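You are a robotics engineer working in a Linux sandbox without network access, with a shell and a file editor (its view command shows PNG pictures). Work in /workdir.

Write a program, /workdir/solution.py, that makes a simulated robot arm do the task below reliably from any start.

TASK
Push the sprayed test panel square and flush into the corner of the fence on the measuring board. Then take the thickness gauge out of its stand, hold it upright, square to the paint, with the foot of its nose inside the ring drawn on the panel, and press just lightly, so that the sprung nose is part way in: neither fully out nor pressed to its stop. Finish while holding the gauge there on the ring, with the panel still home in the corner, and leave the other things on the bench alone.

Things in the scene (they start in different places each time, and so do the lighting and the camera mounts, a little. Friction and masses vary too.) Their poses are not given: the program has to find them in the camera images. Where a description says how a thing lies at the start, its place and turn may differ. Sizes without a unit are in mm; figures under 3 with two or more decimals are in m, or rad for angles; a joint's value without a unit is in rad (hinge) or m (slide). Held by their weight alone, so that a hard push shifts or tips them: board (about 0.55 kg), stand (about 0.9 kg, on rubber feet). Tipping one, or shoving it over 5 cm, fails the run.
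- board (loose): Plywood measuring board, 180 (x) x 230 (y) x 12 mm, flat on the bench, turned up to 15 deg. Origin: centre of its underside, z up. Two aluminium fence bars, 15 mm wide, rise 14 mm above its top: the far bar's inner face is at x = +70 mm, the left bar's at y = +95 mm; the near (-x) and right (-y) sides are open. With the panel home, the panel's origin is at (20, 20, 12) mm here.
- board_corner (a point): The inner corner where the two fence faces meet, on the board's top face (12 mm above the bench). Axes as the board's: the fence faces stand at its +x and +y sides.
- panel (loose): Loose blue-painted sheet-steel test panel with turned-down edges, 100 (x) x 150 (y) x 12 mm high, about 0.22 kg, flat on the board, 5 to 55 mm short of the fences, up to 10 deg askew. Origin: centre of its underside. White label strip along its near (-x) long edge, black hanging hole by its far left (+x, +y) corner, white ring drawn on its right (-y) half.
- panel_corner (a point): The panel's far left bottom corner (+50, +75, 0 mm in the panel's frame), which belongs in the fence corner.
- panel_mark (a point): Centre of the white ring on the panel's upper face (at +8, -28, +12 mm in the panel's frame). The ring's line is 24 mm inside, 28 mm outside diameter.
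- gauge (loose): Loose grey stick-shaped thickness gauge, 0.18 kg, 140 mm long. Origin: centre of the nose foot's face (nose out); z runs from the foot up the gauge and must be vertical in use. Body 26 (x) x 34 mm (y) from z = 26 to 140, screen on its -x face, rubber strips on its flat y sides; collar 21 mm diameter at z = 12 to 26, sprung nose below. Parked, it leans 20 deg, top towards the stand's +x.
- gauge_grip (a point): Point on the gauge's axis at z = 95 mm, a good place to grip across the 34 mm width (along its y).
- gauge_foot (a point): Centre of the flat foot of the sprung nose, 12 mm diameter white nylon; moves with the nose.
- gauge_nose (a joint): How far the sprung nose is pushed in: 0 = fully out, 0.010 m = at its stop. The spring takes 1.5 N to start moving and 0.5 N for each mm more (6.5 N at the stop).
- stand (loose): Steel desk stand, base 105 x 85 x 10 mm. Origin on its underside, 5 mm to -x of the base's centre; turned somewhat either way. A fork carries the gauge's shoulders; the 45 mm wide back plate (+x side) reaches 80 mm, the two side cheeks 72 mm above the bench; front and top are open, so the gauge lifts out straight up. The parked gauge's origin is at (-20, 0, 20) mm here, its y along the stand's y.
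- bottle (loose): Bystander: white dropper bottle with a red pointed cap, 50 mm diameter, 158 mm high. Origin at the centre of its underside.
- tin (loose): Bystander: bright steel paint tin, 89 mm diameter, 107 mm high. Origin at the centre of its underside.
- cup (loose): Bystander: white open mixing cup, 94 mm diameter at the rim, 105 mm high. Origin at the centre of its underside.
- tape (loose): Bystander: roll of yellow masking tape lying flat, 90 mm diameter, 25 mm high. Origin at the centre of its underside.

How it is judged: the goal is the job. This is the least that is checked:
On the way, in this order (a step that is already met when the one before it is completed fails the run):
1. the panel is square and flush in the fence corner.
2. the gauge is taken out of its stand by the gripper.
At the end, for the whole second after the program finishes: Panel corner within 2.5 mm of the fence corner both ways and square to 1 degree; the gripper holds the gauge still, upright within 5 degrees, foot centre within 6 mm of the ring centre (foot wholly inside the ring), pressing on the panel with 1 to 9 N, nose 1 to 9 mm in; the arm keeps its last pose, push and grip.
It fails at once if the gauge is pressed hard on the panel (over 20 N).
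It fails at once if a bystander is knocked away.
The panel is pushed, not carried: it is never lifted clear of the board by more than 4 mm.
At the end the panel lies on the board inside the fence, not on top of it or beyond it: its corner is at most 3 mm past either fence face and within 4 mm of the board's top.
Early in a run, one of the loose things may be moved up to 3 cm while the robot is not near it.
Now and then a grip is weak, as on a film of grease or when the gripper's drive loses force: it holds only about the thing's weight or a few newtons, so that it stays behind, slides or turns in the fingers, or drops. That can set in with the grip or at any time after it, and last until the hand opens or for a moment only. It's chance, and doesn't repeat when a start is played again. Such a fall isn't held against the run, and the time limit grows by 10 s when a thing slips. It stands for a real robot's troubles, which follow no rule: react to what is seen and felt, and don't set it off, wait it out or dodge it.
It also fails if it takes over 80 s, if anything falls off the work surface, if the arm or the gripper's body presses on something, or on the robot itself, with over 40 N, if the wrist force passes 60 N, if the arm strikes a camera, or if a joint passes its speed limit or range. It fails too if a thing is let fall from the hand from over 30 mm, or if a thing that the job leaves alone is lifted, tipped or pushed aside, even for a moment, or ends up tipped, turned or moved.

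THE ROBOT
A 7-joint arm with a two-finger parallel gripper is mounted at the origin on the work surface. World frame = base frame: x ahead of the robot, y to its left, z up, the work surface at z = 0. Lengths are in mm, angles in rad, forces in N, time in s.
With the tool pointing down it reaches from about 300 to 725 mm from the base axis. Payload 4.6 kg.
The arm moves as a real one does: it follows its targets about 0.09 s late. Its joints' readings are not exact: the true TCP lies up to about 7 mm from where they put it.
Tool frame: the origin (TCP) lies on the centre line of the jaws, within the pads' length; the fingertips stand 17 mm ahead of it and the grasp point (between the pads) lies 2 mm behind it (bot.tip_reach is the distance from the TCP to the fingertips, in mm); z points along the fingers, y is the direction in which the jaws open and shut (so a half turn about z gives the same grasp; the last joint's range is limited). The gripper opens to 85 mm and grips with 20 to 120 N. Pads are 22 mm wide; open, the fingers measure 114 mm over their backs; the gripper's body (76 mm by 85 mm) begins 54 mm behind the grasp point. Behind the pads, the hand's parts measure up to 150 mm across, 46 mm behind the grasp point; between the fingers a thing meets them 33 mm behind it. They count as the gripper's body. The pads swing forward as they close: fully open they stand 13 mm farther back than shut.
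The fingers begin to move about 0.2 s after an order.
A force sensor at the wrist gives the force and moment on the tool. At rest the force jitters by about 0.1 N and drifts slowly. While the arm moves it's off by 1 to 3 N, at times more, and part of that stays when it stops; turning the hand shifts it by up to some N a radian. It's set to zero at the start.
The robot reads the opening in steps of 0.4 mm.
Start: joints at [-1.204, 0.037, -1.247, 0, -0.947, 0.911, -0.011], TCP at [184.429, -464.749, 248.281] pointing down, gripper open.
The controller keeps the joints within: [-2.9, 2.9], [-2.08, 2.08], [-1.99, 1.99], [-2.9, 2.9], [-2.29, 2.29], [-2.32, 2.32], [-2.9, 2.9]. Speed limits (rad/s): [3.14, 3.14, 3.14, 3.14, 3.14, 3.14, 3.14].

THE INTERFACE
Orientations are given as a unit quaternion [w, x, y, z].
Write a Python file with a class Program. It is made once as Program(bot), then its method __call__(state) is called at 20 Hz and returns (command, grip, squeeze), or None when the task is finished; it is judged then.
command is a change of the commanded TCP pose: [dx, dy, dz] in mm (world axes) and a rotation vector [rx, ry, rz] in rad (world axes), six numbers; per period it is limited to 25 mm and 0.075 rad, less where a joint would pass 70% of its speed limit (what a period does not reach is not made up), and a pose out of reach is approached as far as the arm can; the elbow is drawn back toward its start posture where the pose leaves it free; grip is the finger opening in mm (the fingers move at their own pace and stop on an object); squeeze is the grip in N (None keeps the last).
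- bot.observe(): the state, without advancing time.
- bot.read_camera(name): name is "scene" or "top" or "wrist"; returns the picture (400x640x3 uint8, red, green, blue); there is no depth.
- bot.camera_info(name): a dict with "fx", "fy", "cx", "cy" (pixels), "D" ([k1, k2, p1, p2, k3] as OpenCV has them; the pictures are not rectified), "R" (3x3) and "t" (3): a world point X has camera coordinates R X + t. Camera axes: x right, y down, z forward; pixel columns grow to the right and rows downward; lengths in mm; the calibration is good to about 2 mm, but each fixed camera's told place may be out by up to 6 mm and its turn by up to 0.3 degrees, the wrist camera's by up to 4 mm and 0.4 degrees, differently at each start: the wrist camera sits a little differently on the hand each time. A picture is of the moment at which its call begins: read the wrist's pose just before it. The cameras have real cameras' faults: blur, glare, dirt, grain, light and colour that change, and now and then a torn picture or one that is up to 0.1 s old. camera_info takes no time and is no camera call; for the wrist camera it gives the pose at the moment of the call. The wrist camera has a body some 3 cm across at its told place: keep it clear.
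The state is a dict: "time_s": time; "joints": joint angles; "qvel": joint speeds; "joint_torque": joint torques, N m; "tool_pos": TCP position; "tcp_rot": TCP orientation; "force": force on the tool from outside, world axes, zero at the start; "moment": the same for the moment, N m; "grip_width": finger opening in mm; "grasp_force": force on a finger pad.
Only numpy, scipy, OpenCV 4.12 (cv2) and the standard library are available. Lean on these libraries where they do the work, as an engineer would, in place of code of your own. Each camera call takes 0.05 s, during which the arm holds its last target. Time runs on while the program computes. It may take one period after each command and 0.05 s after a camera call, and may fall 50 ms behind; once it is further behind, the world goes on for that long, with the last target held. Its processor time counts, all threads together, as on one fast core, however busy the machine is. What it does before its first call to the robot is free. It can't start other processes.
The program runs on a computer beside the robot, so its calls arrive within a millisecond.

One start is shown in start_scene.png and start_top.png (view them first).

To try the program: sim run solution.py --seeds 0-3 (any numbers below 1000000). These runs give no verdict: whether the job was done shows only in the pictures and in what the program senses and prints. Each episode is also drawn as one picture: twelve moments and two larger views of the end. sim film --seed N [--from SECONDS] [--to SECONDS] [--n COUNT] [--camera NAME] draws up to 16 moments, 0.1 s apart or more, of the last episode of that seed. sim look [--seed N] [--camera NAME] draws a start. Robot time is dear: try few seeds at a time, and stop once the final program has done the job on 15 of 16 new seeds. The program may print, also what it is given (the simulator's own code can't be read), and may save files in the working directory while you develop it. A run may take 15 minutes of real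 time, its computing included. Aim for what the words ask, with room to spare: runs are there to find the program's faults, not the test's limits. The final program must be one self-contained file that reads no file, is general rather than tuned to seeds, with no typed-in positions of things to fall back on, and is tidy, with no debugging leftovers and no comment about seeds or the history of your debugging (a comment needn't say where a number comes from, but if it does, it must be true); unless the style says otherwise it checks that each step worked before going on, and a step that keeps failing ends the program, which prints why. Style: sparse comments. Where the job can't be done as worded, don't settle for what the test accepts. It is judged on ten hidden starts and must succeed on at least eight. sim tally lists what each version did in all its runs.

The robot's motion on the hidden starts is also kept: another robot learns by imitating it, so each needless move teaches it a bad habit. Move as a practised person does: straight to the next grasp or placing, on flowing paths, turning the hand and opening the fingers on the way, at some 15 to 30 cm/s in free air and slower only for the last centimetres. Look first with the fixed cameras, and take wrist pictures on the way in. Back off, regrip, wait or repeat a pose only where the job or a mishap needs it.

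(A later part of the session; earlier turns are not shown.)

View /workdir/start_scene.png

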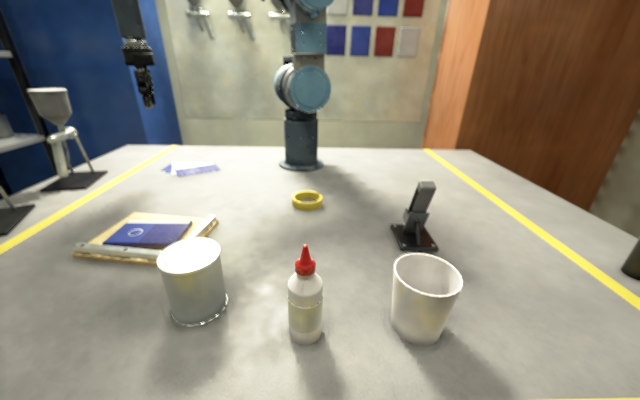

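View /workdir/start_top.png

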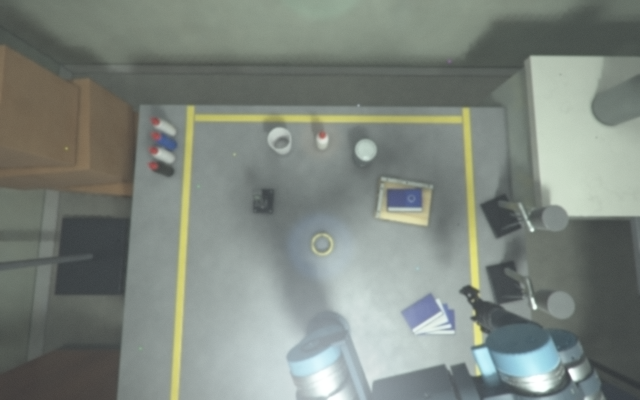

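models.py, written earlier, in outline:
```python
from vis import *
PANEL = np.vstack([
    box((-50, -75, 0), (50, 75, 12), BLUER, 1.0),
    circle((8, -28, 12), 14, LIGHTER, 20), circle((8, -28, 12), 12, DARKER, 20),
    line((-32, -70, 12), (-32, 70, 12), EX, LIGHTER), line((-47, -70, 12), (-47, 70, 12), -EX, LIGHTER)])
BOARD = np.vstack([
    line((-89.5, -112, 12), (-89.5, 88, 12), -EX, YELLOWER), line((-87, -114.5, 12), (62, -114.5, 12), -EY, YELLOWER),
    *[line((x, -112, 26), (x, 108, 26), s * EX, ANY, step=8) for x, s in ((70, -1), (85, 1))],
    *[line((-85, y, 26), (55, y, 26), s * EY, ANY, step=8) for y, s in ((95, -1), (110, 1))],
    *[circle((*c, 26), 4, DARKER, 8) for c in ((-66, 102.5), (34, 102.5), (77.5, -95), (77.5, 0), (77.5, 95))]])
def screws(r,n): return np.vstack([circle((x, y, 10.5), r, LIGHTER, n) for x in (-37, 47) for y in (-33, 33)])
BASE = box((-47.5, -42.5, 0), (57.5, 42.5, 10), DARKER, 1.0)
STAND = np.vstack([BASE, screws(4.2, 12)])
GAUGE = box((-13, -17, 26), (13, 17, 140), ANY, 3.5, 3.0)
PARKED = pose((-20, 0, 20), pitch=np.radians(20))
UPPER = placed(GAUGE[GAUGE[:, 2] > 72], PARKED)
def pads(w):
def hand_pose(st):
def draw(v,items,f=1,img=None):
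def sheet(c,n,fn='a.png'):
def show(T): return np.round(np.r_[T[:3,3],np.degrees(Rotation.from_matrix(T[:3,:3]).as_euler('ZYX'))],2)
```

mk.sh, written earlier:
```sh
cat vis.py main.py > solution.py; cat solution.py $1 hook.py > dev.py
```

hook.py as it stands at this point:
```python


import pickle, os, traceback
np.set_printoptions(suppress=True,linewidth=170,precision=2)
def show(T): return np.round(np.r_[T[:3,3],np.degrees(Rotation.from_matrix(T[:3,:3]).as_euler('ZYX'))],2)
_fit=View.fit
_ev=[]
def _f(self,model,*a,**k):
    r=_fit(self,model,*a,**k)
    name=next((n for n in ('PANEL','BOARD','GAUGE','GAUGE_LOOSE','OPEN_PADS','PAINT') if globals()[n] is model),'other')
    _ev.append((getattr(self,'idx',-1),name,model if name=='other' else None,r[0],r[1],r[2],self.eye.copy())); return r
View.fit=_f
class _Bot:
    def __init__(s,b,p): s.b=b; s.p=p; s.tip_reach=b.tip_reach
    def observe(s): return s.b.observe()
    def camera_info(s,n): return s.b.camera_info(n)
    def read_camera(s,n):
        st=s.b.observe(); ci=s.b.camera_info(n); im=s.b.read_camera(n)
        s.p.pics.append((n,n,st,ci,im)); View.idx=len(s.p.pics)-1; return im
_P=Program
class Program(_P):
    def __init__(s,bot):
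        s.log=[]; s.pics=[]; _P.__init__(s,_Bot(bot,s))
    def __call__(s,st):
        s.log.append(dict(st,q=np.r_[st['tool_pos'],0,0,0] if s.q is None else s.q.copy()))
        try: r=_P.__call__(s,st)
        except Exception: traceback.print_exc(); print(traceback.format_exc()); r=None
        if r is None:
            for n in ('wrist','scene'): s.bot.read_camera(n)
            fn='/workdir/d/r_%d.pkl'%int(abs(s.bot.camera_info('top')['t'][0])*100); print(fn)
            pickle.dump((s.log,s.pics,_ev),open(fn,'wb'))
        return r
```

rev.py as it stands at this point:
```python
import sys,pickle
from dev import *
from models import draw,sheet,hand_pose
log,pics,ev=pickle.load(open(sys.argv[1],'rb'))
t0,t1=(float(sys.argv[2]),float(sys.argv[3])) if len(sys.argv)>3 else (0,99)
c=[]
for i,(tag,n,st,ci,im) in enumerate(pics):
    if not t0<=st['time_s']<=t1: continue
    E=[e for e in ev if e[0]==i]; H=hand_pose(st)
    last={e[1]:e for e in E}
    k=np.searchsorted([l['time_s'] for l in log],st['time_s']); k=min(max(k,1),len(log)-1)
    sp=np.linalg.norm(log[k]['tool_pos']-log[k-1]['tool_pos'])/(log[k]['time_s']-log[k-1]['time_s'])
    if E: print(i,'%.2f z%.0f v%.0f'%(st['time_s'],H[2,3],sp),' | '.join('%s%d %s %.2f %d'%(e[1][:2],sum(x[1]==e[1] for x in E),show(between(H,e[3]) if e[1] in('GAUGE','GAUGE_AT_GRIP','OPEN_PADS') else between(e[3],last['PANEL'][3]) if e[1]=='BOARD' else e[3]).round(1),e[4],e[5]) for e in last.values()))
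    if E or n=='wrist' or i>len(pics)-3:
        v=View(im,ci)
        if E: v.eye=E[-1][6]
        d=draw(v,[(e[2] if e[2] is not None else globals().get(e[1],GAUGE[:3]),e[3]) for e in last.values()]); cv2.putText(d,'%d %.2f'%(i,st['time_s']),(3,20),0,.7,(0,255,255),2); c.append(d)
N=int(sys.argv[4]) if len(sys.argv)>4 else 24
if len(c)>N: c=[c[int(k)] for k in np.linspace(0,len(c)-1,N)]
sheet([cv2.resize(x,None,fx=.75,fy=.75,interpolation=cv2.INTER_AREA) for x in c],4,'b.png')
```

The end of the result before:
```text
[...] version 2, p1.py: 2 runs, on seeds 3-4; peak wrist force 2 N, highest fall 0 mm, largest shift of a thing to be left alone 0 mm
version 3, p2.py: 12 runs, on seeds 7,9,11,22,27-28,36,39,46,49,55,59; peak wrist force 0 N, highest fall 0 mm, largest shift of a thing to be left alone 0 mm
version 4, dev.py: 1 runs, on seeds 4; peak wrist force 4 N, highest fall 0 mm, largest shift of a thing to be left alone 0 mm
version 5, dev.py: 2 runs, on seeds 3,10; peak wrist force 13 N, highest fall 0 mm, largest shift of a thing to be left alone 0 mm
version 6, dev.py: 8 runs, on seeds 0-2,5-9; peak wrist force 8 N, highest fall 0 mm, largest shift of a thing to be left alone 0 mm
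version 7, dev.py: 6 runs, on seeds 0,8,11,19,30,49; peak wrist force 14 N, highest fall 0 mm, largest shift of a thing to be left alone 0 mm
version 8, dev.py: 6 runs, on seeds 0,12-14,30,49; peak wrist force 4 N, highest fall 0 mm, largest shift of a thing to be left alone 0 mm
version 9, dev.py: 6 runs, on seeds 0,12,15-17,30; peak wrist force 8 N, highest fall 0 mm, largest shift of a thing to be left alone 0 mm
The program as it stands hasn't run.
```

```bash
cd /workdir && sed -n 345,505p main.py
```

View /workdir/pics/part_1_0.png

```text
                self.pad_offsets.append(between(hand, pads)[:3, 3])
        if self.pad_offsets:
            view.eye = view.eye - hand[:3, :3] @ np.median(self.pad_offsets, axis=0)
        view.hide_tear()
        half, tip = self.width / 2, tip_length(self.width)
        for side in (-1, 1):
            for lo, hi in (((-12, half - 1, tip - 40), (12, half + 14, tip + 1)),
                           ((-18, half + 2, tip - 60), (18, half + 55, tip - 33))):
                view.hide(apply(hand, corners(lo, hi) * (1, side, 1)))
        view.allow_for_motion(info, self.bot.camera_info("wrist"))
        return view

    def survey(self):
        """Find the panel and the stand in the fixed cameras, anywhere within reach ahead."""
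        top, scene = self.fixed_view("top"), self.fixed_view("scene")
        middle, reach = pose((540, 0, 0)), (200, 400)
        paint, score = top.find(PAINT, turned(middle @ pose((0, 0, 12)), range(-28, 29, 7)), reach, 24, 4)
        paint = top.fit(PAINT, paint, SLIDING, (3, 2))[0]
        if score < 0.4:
            return False
        ways = [T @ pose((-9, 0, 0)) for T in turned(paint, (0, 180))]
        marks = (circle(RING, 13, ANY, 16)[:, :3], line((-40, -65, 12), (-40, 65, 12), EX, ANY)[:, :3])
        panel = max(ways, key=lambda T: sum(top.whiteness(apply(T, m)) for m in marks))

        top.hide(apply(panel, corners((-80, -105, 0), (80, 105, 12))))
        guesses = turned(middle, range(-72, 73, 8))
        scores = top.search(STAND_AFAR, guesses, reach, 10, 4)
        found = []
        # Shadows can look like the base from above, but they have no gauge standing in them.
        for (k, i, j), outline_score in peaks(scores, 15, 4):
            T = pose((4 * i - reach[0], 4 * j - reach[1], 0)) @ guesses[k]
            gauge = scene.search(GAUGE_TOP[::2], [T], (28, 16), 130, 4).max()
            base = scene.search(BASE, [T], (16, 12), 10, 4).max()
            found.append((1.5 * outline_score + gauge + 0.5 * base, T))
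        score, stand = max(found, key=lambda f: f[0])
        self.panel, self.stand = Track(panel), Track(stand, (PARKED @ GRIP)[:3, 3])
        self.top = top
        return score > 0.9

    def see_panel(self, view):
        panel = level(self.panel.T)
        if view.share_in_view(PANEL, panel) < (0.2 if self.panel.seen else 0.45):
            return
        if self.seats and self.see_seated(view, self.board(), self.seat()):
            return
        found, share, count = view.fit(PANEL, panel, RESTING, (12, 6, 3))
        if share < 0.75 or not self.panel.seen:
            found, _ = view.find(PANEL[::2], turned(panel, range(-12, 13, 3)), (48, 48), 24, 2.5)
            found, share, count = view.fit(PANEL, found, RESTING)
        if share < 0.65 or count < 70:
            return
        if not self.seats or view.share_in_view(BOARD, self.board()) > 0.3:
            facing = found if abs(heading(found)) < np.pi / 2 else found @ pose(yaw=np.pi)
            board, _ = view.find(BOARD, turned(facing @ pose((5, 5, -12)), range(-15, 16, 3)), (50, 50), 18, 2.5)
            seat = between(view.fit(BOARD, board, SLIDING)[0], found)
            seat = pose((*seat[:2, 3], 12), heading(seat))
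            if self.see_seated(view, found @ np.linalg.inv(seat), seat):
                return
        self.panel.add(found)

    def see_seated(self, view, board, seat):
        """Fit the board and the panel as one, then measure from the same picture how the panel sits."""
        if view.share_in_view(BOARD, board) < 0.3:
            return False
        clear_of_fences = PANEL[(apply(seat, PANEL[:, :3])[:, :2] < (64, 89)).all(1)]
        board = view.fit(np.vstack([BOARD, placed(clear_of_fences, seat)]), board, RESTING, (12, 6, 3))[0]
        board, share, count = view.fit(BOARD, board, SLIDING, (4, 3))
        panel, panel_share, panel_count = view.fit(clear_of_fences, board @ seat, (1, 1, 0.05, 1e-4, 1e-4, 0.01), (6, 3))
        if share < 0.72 or count < 55 or panel_share < 0.6:
            return False
        if panel_count >= 45:
            seat = between(board, panel)
            self.seats.append(np.r_[seat[:2, 3], wrap(heading(seat) - np.pi / 2) + np.pi / 2])
        self.panel.add(board @ seat)
        return True

    def seat(self):
        """The panel's pose on the board."""
        x, y, yaw = np.median(self.seats, axis=0)
        return pose((x, y, 12), yaw)

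    def board(self):
        return level(self.panel.T) @ np.linalg.inv(self.seat())

    def is_home(self, gap, degrees):
        corner = apply(self.seat(), (50, 75, 0))[:2]
        return np.abs(corner - (70, 95)).max() < gap and abs(heading(self.seat())) < np.radians(degrees)

    def see_stand(self, view):
        def model(T):
            hull = Delaunay(view.project(np.vstack([apply(T @ PARKED, GAUGE_BULK), apply(T, HOLDER)])))
            return np.vstack([STAND[hull.find_simplex(view.project(apply(T, STAND[:, :3]))) < 0], GAUGE_TOP])

        stand = level(self.stand.T)
        if view.share_in_view(STAND, stand) < (0.4 if self.stand.seen else 0.7):
            return
        share = 0
        if self.stand.seen:
            found, share, count = view.fit(model(stand), stand, RESTING, (12, 6, 3))
        if share < 0.6:
            found, _ = view.find(STAND, turned(stand, range(-12, 13, 3)), (48, 48), 10, 2)
            found, share, count = view.fit(model(found), found, RESTING)
        if share >= 0.6 and count >= 40:
            self.stand.add(found)

    def see_loose(self, view):
        """Follow a gauge that lies where it fell."""
        if view.share_in_view(GAUGE_LOOSE, self.loose.T) > 0.5:
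            found, share, count = view.fit(GAUGE_LOOSE, self.loose.T, (4, 4, 6, 0.04, 0.04, 0.03), (10, 6, 3))
            if share > 0.5 and count >= 35:
                self.loose.add(found)

    def search_bench(self, view):
        """The best match for a gauge lying anywhere in a wrist picture, and its score."""
        def lying(xy, z, degrees):
            return [pose((*xy, z + half), a, np.pi / 2) @ pose(yaw=roll)
                    for a in np.radians(degrees) for half, roll in ((13, 0), (17, np.pi / 2))]

        middle = view.onto(view.eye + view.R[2], 0)[:2]
        guesses = lying(middle, 5, np.arange(0, 360, 7.5))
        scores = view.search(GAUGE_LOOSE[::3], guesses, (200, 200), 22, 4)
        found = []
        for (k, i, j), _ in peaks(scores, 7, 6):
            xy, bearing = middle + 4 * np.array([i, j]) - 200, k // 2 * 7.5
            degrees = bearing + np.r_[-4, 0, 4, 176, 180, 184]
            floor = self.floor(np.array([[*xy, 0]]))[0]
            T, _ = view.find(GAUGE_LOOSE[::2], lying(xy, floor, degrees), (24, 24), floor + 20, 2)
            T = view.fit(GAUGE_LOOSE, T, (4, 4, 8, 0.08, 0.08, 0.05), (10, 6, 3))[0]
            found.append((view.search(GAUGE_LOOSE, [T], (1, 1), floor + 20, 1).max(), T))
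        print('search', [(round(float(a), 2), show(T)[:3]) for a, T in found])
        return max(found, key=lambda f: f[0])

    def floor(self, points):
        """The height of what lies flat on the bench under the points."""
        height = np.zeros(len(points))
        board = self.board()
        for T, lo, hi, top in ((self.stand.T, (-47.5, -42.5), (57.5, 42.5), 10), (board, (-90, -115), (90, 115), 12),
                               (self.panel.T, (-50, -75), (50, 75), 24),
                               (board, (70, -115), (85, 115), 26), (board, (-90, 95), (57, 110), 26)):
            xy = apply(np.linalg.inv(level(T)), points)[:, :2]
            height[((xy > lo) & (xy < hi)).all(1)] = top
        return height

    def bystanders(self):
        """What stands on the bench, from the first top picture, as rows of x, y, radius, height."""
        top, rows = self.top, [(*self.stand.T[:2, 3], 32, 80)]
        for model, radius, height, n in ((circle((0, 0, 106), 45, ANY, 40), 47, 107, 2),
                                         (circle((0, 0, 25), 46, YELLOWER, 24), 45, 25, 1)):
            scores = top.search(model, [pose((580, 0, 0))], (320, 400), height, 4)
            rows += [(260 + 4 * i, -400 + 4 * j, radius, height) for (_, i, j), _ in peaks(scores, 21, n)]
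        cells = np.mgrid[260:900:5, -400:400:5, 140:141].reshape(3, -1).T
        u, v = top.project(cells).astype(int).T
        red, green, blue = cv2.blur(top.image, (3, 3))[v, u].astype(int).T
        return np.array(rows + [(*cells[np.argmax(red - np.maximum(green, blue) - abs(green - blue))][:2], 25, 158)])

    def see_carried(self, view):
        if self.grip.looks or self.hand[2, 3] > self.gripped_at + 35:
            self.grip.update(view)
        view.hide(apply(self.hand @ self.grip.T, GAUGE_BULK))
        self.see_panel(view)
```

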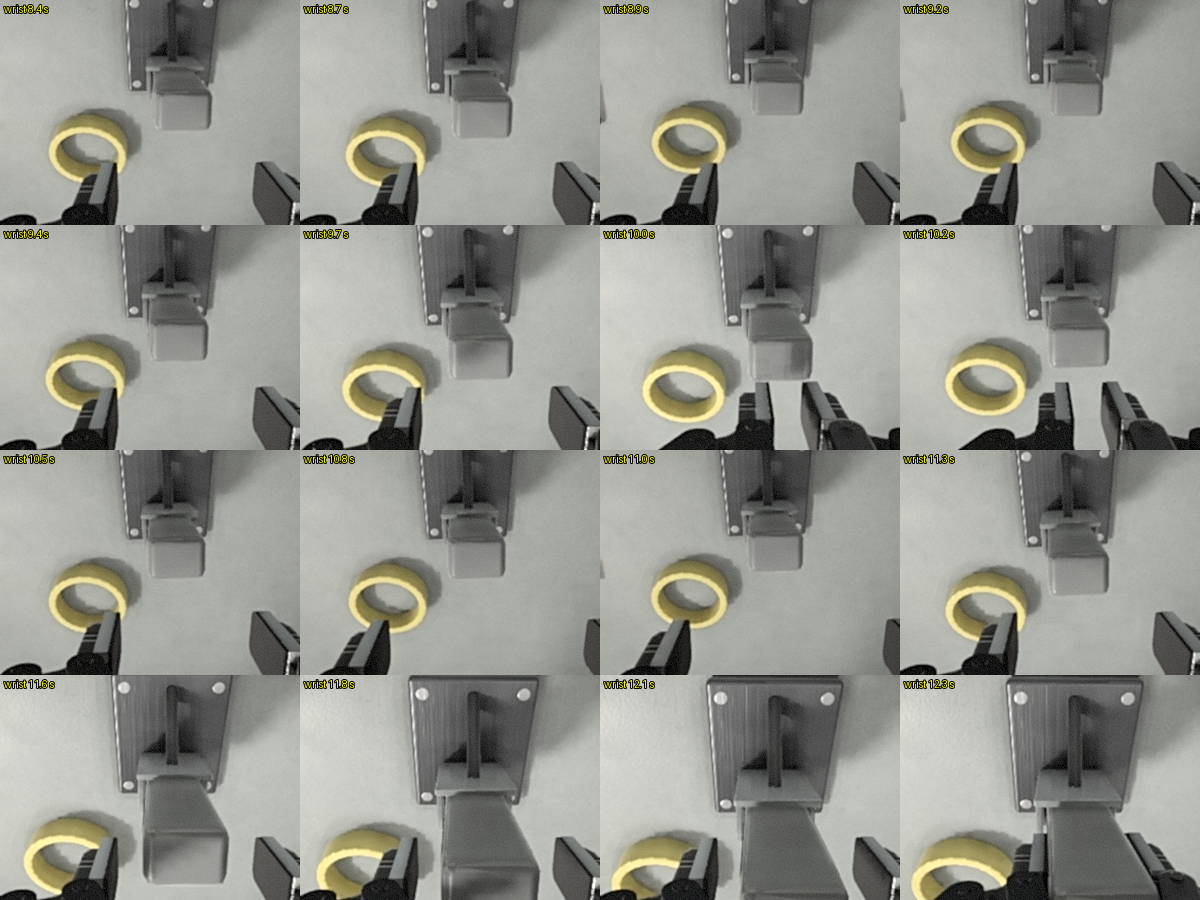

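```bash
cd /workdir && df -h . | tail -1; du -sh d; cat > hook.py <<'EOF'


import pickle, os, traceback, glob
np.set_printoptions(suppress=True,linewidth=170,precision=2)
def show(T): return np.round(np.r_[T[:3,3],np.degrees(Rotation.from_matrix(T[:3,:3]).as_euler('ZYX'))],2)
_fit=View.fit
_ev=[]
def _f(self,model,*a,**k):
    r=_fit(self,model,*a,**k)
    name=next((n for n in ('PANEL','BOARD','GAUGE','GAUGE_LOOSE','OPEN_PADS','PAINT') if globals()[n] is model),'other')
    _ev.append((getattr(self,'idx',-1),name,model if name=='other' else None,r[0],r[1],r[2],self.eye.copy())); return r
View.fit=_f
class _Bot:
    def __init__(s,b,p): s.b=b; s.p=p; s.tip_reach=b.tip_reach
    def observe(s): return s.b.observe()
    def camera_info(s,n): return s.b.camera_info(n)
    def read_camera(s,n):
        st=s.b.observe(); ci=s.b.camera_info(n); im=s.b.read_camera(n)
        s.p.pics.append((n,n,st,ci,im)); s.p.npic+=1; View.idx=s.p.npic-1; return im
_P=Program
class Program(_P):
    def __init__(s,bot):
        s.log=[]; s.pics=[]; s.npic=0; s.part=0; s.dir=None; _P.__init__(s,_Bot(bot,s))
    def dump(s):
        if s.dir is None:
            s.dir='/workdir/d/r_%d'%int(abs(s.bot.camera_info('top')['t'][0])*100); print(s.dir)
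            os.makedirs(s.dir,exist_ok=True)
            for f in glob.glob(s.dir+'/*'): os.remove(f)
        with open(s.dir+'/%04d.pkl'%s.part,'wb') as f: pickle.dump((s.log,s.pics,_ev),f,protocol=5)
        s.part+=1; s.log=[]; s.pics=[]; _ev.clear()
    def __call__(s,st):
        s.log.append(dict(st,q=np.r_[st['tool_pos'],0,0,0] if s.q is None else s.q.copy()))
        try: r=_P.__call__(s,st)
        except Exception: traceback.print_exc(); print(traceback.format_exc()); r=None
        if r is None:
            for n in ('wrist','scene'): s.bot.read_camera(n)
        if r is None or s.pics or len(s.log)>4: s.dump()
        return r
EOF
cat >> models.py <<'EOF'

def load(name):
    import glob,pickle,os
    if name.endswith('.pkl'): return pickle.load(open(name,'rb'))
    if not os.path.isdir(name): name='d/r_'+name
    out=([],[],[])
    for f in sorted(glob.glob(name+'/*.pkl')):
        for a,b in zip(out,pickle.load(open(f,'rb'))): a.extend(b)
    return out
EOF
sed -i "s/pickle.load(open(sys.argv\[1\],'rb'))/load(sys.argv[1])/; s/from models import draw,sheet,hand_pose/from models import draw,sheet,hand_pose,load/" rev.py; cat plot.py; sh mk.sh; sim run dev.py --seeds 17,0
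```

```text
/dev/vda        252G  3.5G   78G   5% /
1001M	d
import numpy as np,cv2
COL=[(0,0,220),(0,150,0),(220,0,0),(0,0,0),(0,160,220),(200,0,200),(180,180,0)]
def plot(t,panels,fn='a.png',w=1600,h=220):
    out=[]
    for name,Y in panels:
        Y=np.asarray(Y,float).reshape(len(t),-1); im=np.full((h,w,3),255,np.uint8)
        lo,hi=np.nanmin(Y),np.nanmax(Y); hi+=1e-6
        X=(t-t[0])/(t[-1]-t[0])*(w-70)+60
        for k in range(int(t[0])+1,int(t[-1])+1):
            x=int(np.interp(k,t,X)); cv2.line(im,(x,0),(x,h),(225,225,225)); cv2.putText(im,str(k),(x,h-3),0,.4,0)
        for v in np.linspace(lo,hi,5):
            y=int(h-15-(v-lo)/(hi-lo)*(h-30)); cv2.line(im,(60,y),(w,y),(225,225,225)); cv2.putText(im,'%.2f'%v,(0,y),0,.4,0)
        for j in range(Y.shape[1]):
            cv2.polylines(im,[np.int32(np.c_[X,h-15-(Y[:,j]-lo)/(hi-lo)*(h-30)])],False,COL[j%7],1,cv2.LINE_AA)
        cv2.putText(im,name,(70,15),0,.5,0); out.append(im)
    cv2.imwrite(fn,np.vstack(out))
if __name__=='__main__':
    import pickle,sys
    from scipy.spatial.transform import Rotation as Ro
    log=pickle.load(open(sys.argv[1],'rb'))[0]
    if len(sys.argv)>2: log=[l for l in log if float(sys.argv[2])<=l['time_s']<=float(sys.argv[3])]
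    g=lambda k:np.array([l[k] for l in log]); t=g('time_s'); P=g('tool_pos')
    plot(t,[('pos',P-P[-1]*[1,1,0]),('vel',np.gradient(P,t,axis=0)),('cmd-pos',np.clip(g('q')[:,:3]-P,-5,5)),('force',g('force')),('moment',g('moment')),('grip',np.c_[g('grip_width'),g('grasp_force')]),('joints',g('joints'))])
seed 17: ran (23.73 s, 0.08 s of it while the program computed)
  peaks (forces smoothed over 0.04 s; joint_speed as a share of its limit): {'wrist_N': 2.77, 'joint_speed': 0.27}
  printed:
    /workdir/d/r_4922
    seat [-19.29 -17.14  12.    -7.93   0.     0.  ] panel [487.03 262.35  13.47 -11.92   0.     0.03] pads [ 2.66 -0.04 -2.37] 7
    felt True 0.9192901860032632 -0.9361793730532313 0.7730706935980888
    At 11.5 s the wrist camera does not find what it came for.
    At 13.7 s the wrist camera does not find what it came for.
    At 15.8 s the wrist camera does not find what it came for.
    At 18.0 s the wrist camera does not find what it came for.
    At 20.1 s the wrist camera does not find what it came for.
    At 22.3 s the wrist camera does not find what it came for.
    Giving up: too many mishaps
seed 0: ran (62.64 s, 0.79 s of it while the program computed)
  peaks (forces smoothed over 0.04 s; joint_speed as a share of its limit): {'wrist_N': 20.77, 'joint_speed': 0.35}
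  printed:
    /workdir/d/r_3242
    seat [ 1.32 -1.69 12.    6.9   0.    0.  ] panel [552.44 157.59  13.79  -6.75  -0.05   0.41] pads [-2.25  1.78 -0.68] 7
    felt True 1.9903061129405641 -0.06097155753153566 0.9740633717786086
    lean 0.0 0.0 seats [20.34 20.33  0.   20.43 20.44 -0.   20.41 20.62  0.  ]
    At 13.4 s the panel is not flush in the corner.
    seat [20.49 20.58 12.    0.    0.    0.  ] panel [579.32 177.55  13.23 -13.15  -0.01   0.42] pads [-2.25  1.78 -0.68] 7
    felt True 1.8632202961373145 -0.12602605349537097 0.6
    lean 0.0 0.0 seats [20.39 20.36  0.   20.45 20.54 -0.   20.45 20.67  0.  ]
    At 28.6 s the panel is not flush in the corner.
    seat [20.45 20.72 12.   -0.01  0.    0.  ] panel [582.33 180.46  13.22 -13.56  -0.     0.41] pads [-2.25  1.78 -0.68] 7
    felt True 1.846755817672791 -0.14123888731579398 0.6
    lean 0.0 0.0 seats [20.38 20.39  0.   20.47 20.53 -0.   20.44 20.68  0.  ]
    At 42.4 s the panel is not flush in the corner.
    seat [20.48 20.75 12.   -0.    0.    0.  ] panel [585.45 183.29  13.5  -14.03  -0.     0.45] pads [-2.25  1.78 -0.68] 7
    felt True 1.8529006036604114 -0.13525114824223336 0.6
    lean 0.0 0.0 seats [20.23 20.19 -0.   20.29 20.23  0.   20.42 20.51 -0.  ]
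    At 54.1 s the gauge is not in the fingers.
    parked? (np.float32(0.6757902), np.float32(0.6675469))
    lean 0.0 0.0 seats [20.23 20.19 -0.   20.29 20.23  0.   20.42 20.51 -0.  ]
    seats [20.26 20.27 -0.   20.27 20.19 -0.   20.26 20.18 -0.  ] grip (np.int64(4), np.int64(23)) (np.int64(4), np.int64(23)) True
    press -1.75 3.8947949640555084 [ 0.25  0.06 -7.77] 0.02804126311395729
seed 0 drawn, picture: /workdir/pics/film_47_0.png
seed 17 drawn, picture: /workdir/pics/film_47_17.png
2 run
```

```bash
cd /workdir && sed -i "s/log=pickle.load(open(sys.argv\[1\],'rb'))\[0\]/from models import load; log=load(sys.argv[1])[0]/" plot.py; python rev.py 4922 6 12 12; cp b.png b17.png; echo; python rev.py 3242 5 14 24
```

View /workdir/b17.png

View /workdir/b.png

```text
13 6.93 z95 v204 PA1 [530.9 299.   12.6  -4.1  -0.2   0.2] 0.94 147

13 6.58 z96 v204 PA1 [579.5 177.8  13.1 -13.1   0.    0.5] 0.94 149
14 6.72 z127 v209 PA1 [579.7 178.4  16.3 -13.9   0.1   0.1] 0.88 49
Traceback (most recent call last):
  File "/workdir/rev.py", line 13, in <module>
    if E: print(i,'%.2f z%.0f v%.0f'%(st['time_s'],H[2,3],sp),' | '.join('%s%d %s %.2f %d'%(e[1][:2],sum(x[1]==e[1] for x in E),show(between(H,e[3]) if e[1] in('GAUGE','GAUGE_AT_GRIP','OPEN_PADS') else between(e[3],last['PANEL'][3]) if e[1]=='BOARD' else e[3]).round(1),e[4],e[5]) for e in last.values()))
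                                                              ~~~~~~~~~~^^^^^^^^^^^^^^^^^^^^^^^^^^^^^^^^^^^^^^^^^^^^^^^^^^^^^^^^^^^^^^^^^^^^^^^^^^^^^^^^^^^^^^^^^^^^^^^^^^^^^^^^^^^^^^^^^^^^^^^^^^^^^^^^^^^^^^^^^^^^^^^^^^^^^^^^^^^^^^^^^^^^^^^^^^^^^^^^^^^^^^^^^^^^^^^^^^^^^^^^^^^^^^^^^^^^^^^^^^^^^^^^^^^^^^^^
  File "/workdir/rev.py", line 13, in <genexpr>
    if E: print(i,'%.2f z%.0f v%.0f'%(st['time_s'],H[2,3],sp),' | '.join('%s%d %s %.2f %d'%(e[1][:2],sum(x[1]==e[1] for x in E),show(between(H,e[3]) if e[1] in('GAUGE','GAUGE_AT_GRIP','OPEN_PADS') else between(e[3],last['PANEL'][3]) if e[1]=='BOARD' else e[3]).round(1),e[4],e[5]) for e in last.values()))
                                                                                                                                                                                                                       ~~~~^^^^^^^^^
KeyError: 'PANEL'
Traceback (most recent call last):
  File "/workdir/rev.py", line 13, in <module>
    if E: print(i,'%.2f z%.0f v%.0f'%(st['time_s'],H[2,3],sp),' | '.join('%s%d %s %.2f %d'%(e[1][:2],sum(x[1]==e[1] for x in E),show(between(H,e[3]) if e[1] in('GAUGE','GAUGE_AT_GRIP','OPEN_PADS') else between(e[3],last['PANEL'][3]) if e[1]=='BOARD' else e[3]).round(1),e[4],e[5]) for e in last.values()))
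                                                              ~~~~~~~~~~^^^^^^^^^^^^^^^^^^^^^^^^^^^^^^^^^^^^^^^^^^^^^^^^^^^^^^^^^^^^^^^^^^^^^^^^^^^^^^^^^^^^^^^^^^^^^^^^^^^^^^^^^^^^^^^^^^^^^^^^^^^^^^^^^^^^^^^^^^^^^^^^^^^^^^^^^^^^^^^^^^^^^^^^^^^^^^^^^^^^^^^^^^^^^^^^^^^^^^^^^^^^^^^^^^^^^^^^^^^^^^^^^^^^^^^^
  File "/workdir/rev.py", line 13, in <genexpr>
    if E: print(i,'%.2f z%.0f v%.0f'%(st['time_s'],H[2,3],sp),' | '.join('%s%d %s %.2f %d'%(e[1][:2],sum(x[1]==e[1] for x in E),show(between(H,e[3]) if e[1] in('GAUGE','GAUGE_AT_GRIP','OPEN_PADS') else between(e[3],last['PANEL'][3]) if e[1]=='BOARD' else e[3]).round(1),e[4],e[5]) for e in last.values()))
                                                                                                                                                                                                                       ~~~~^^^^^^^^^
KeyError: 'PANEL'
```

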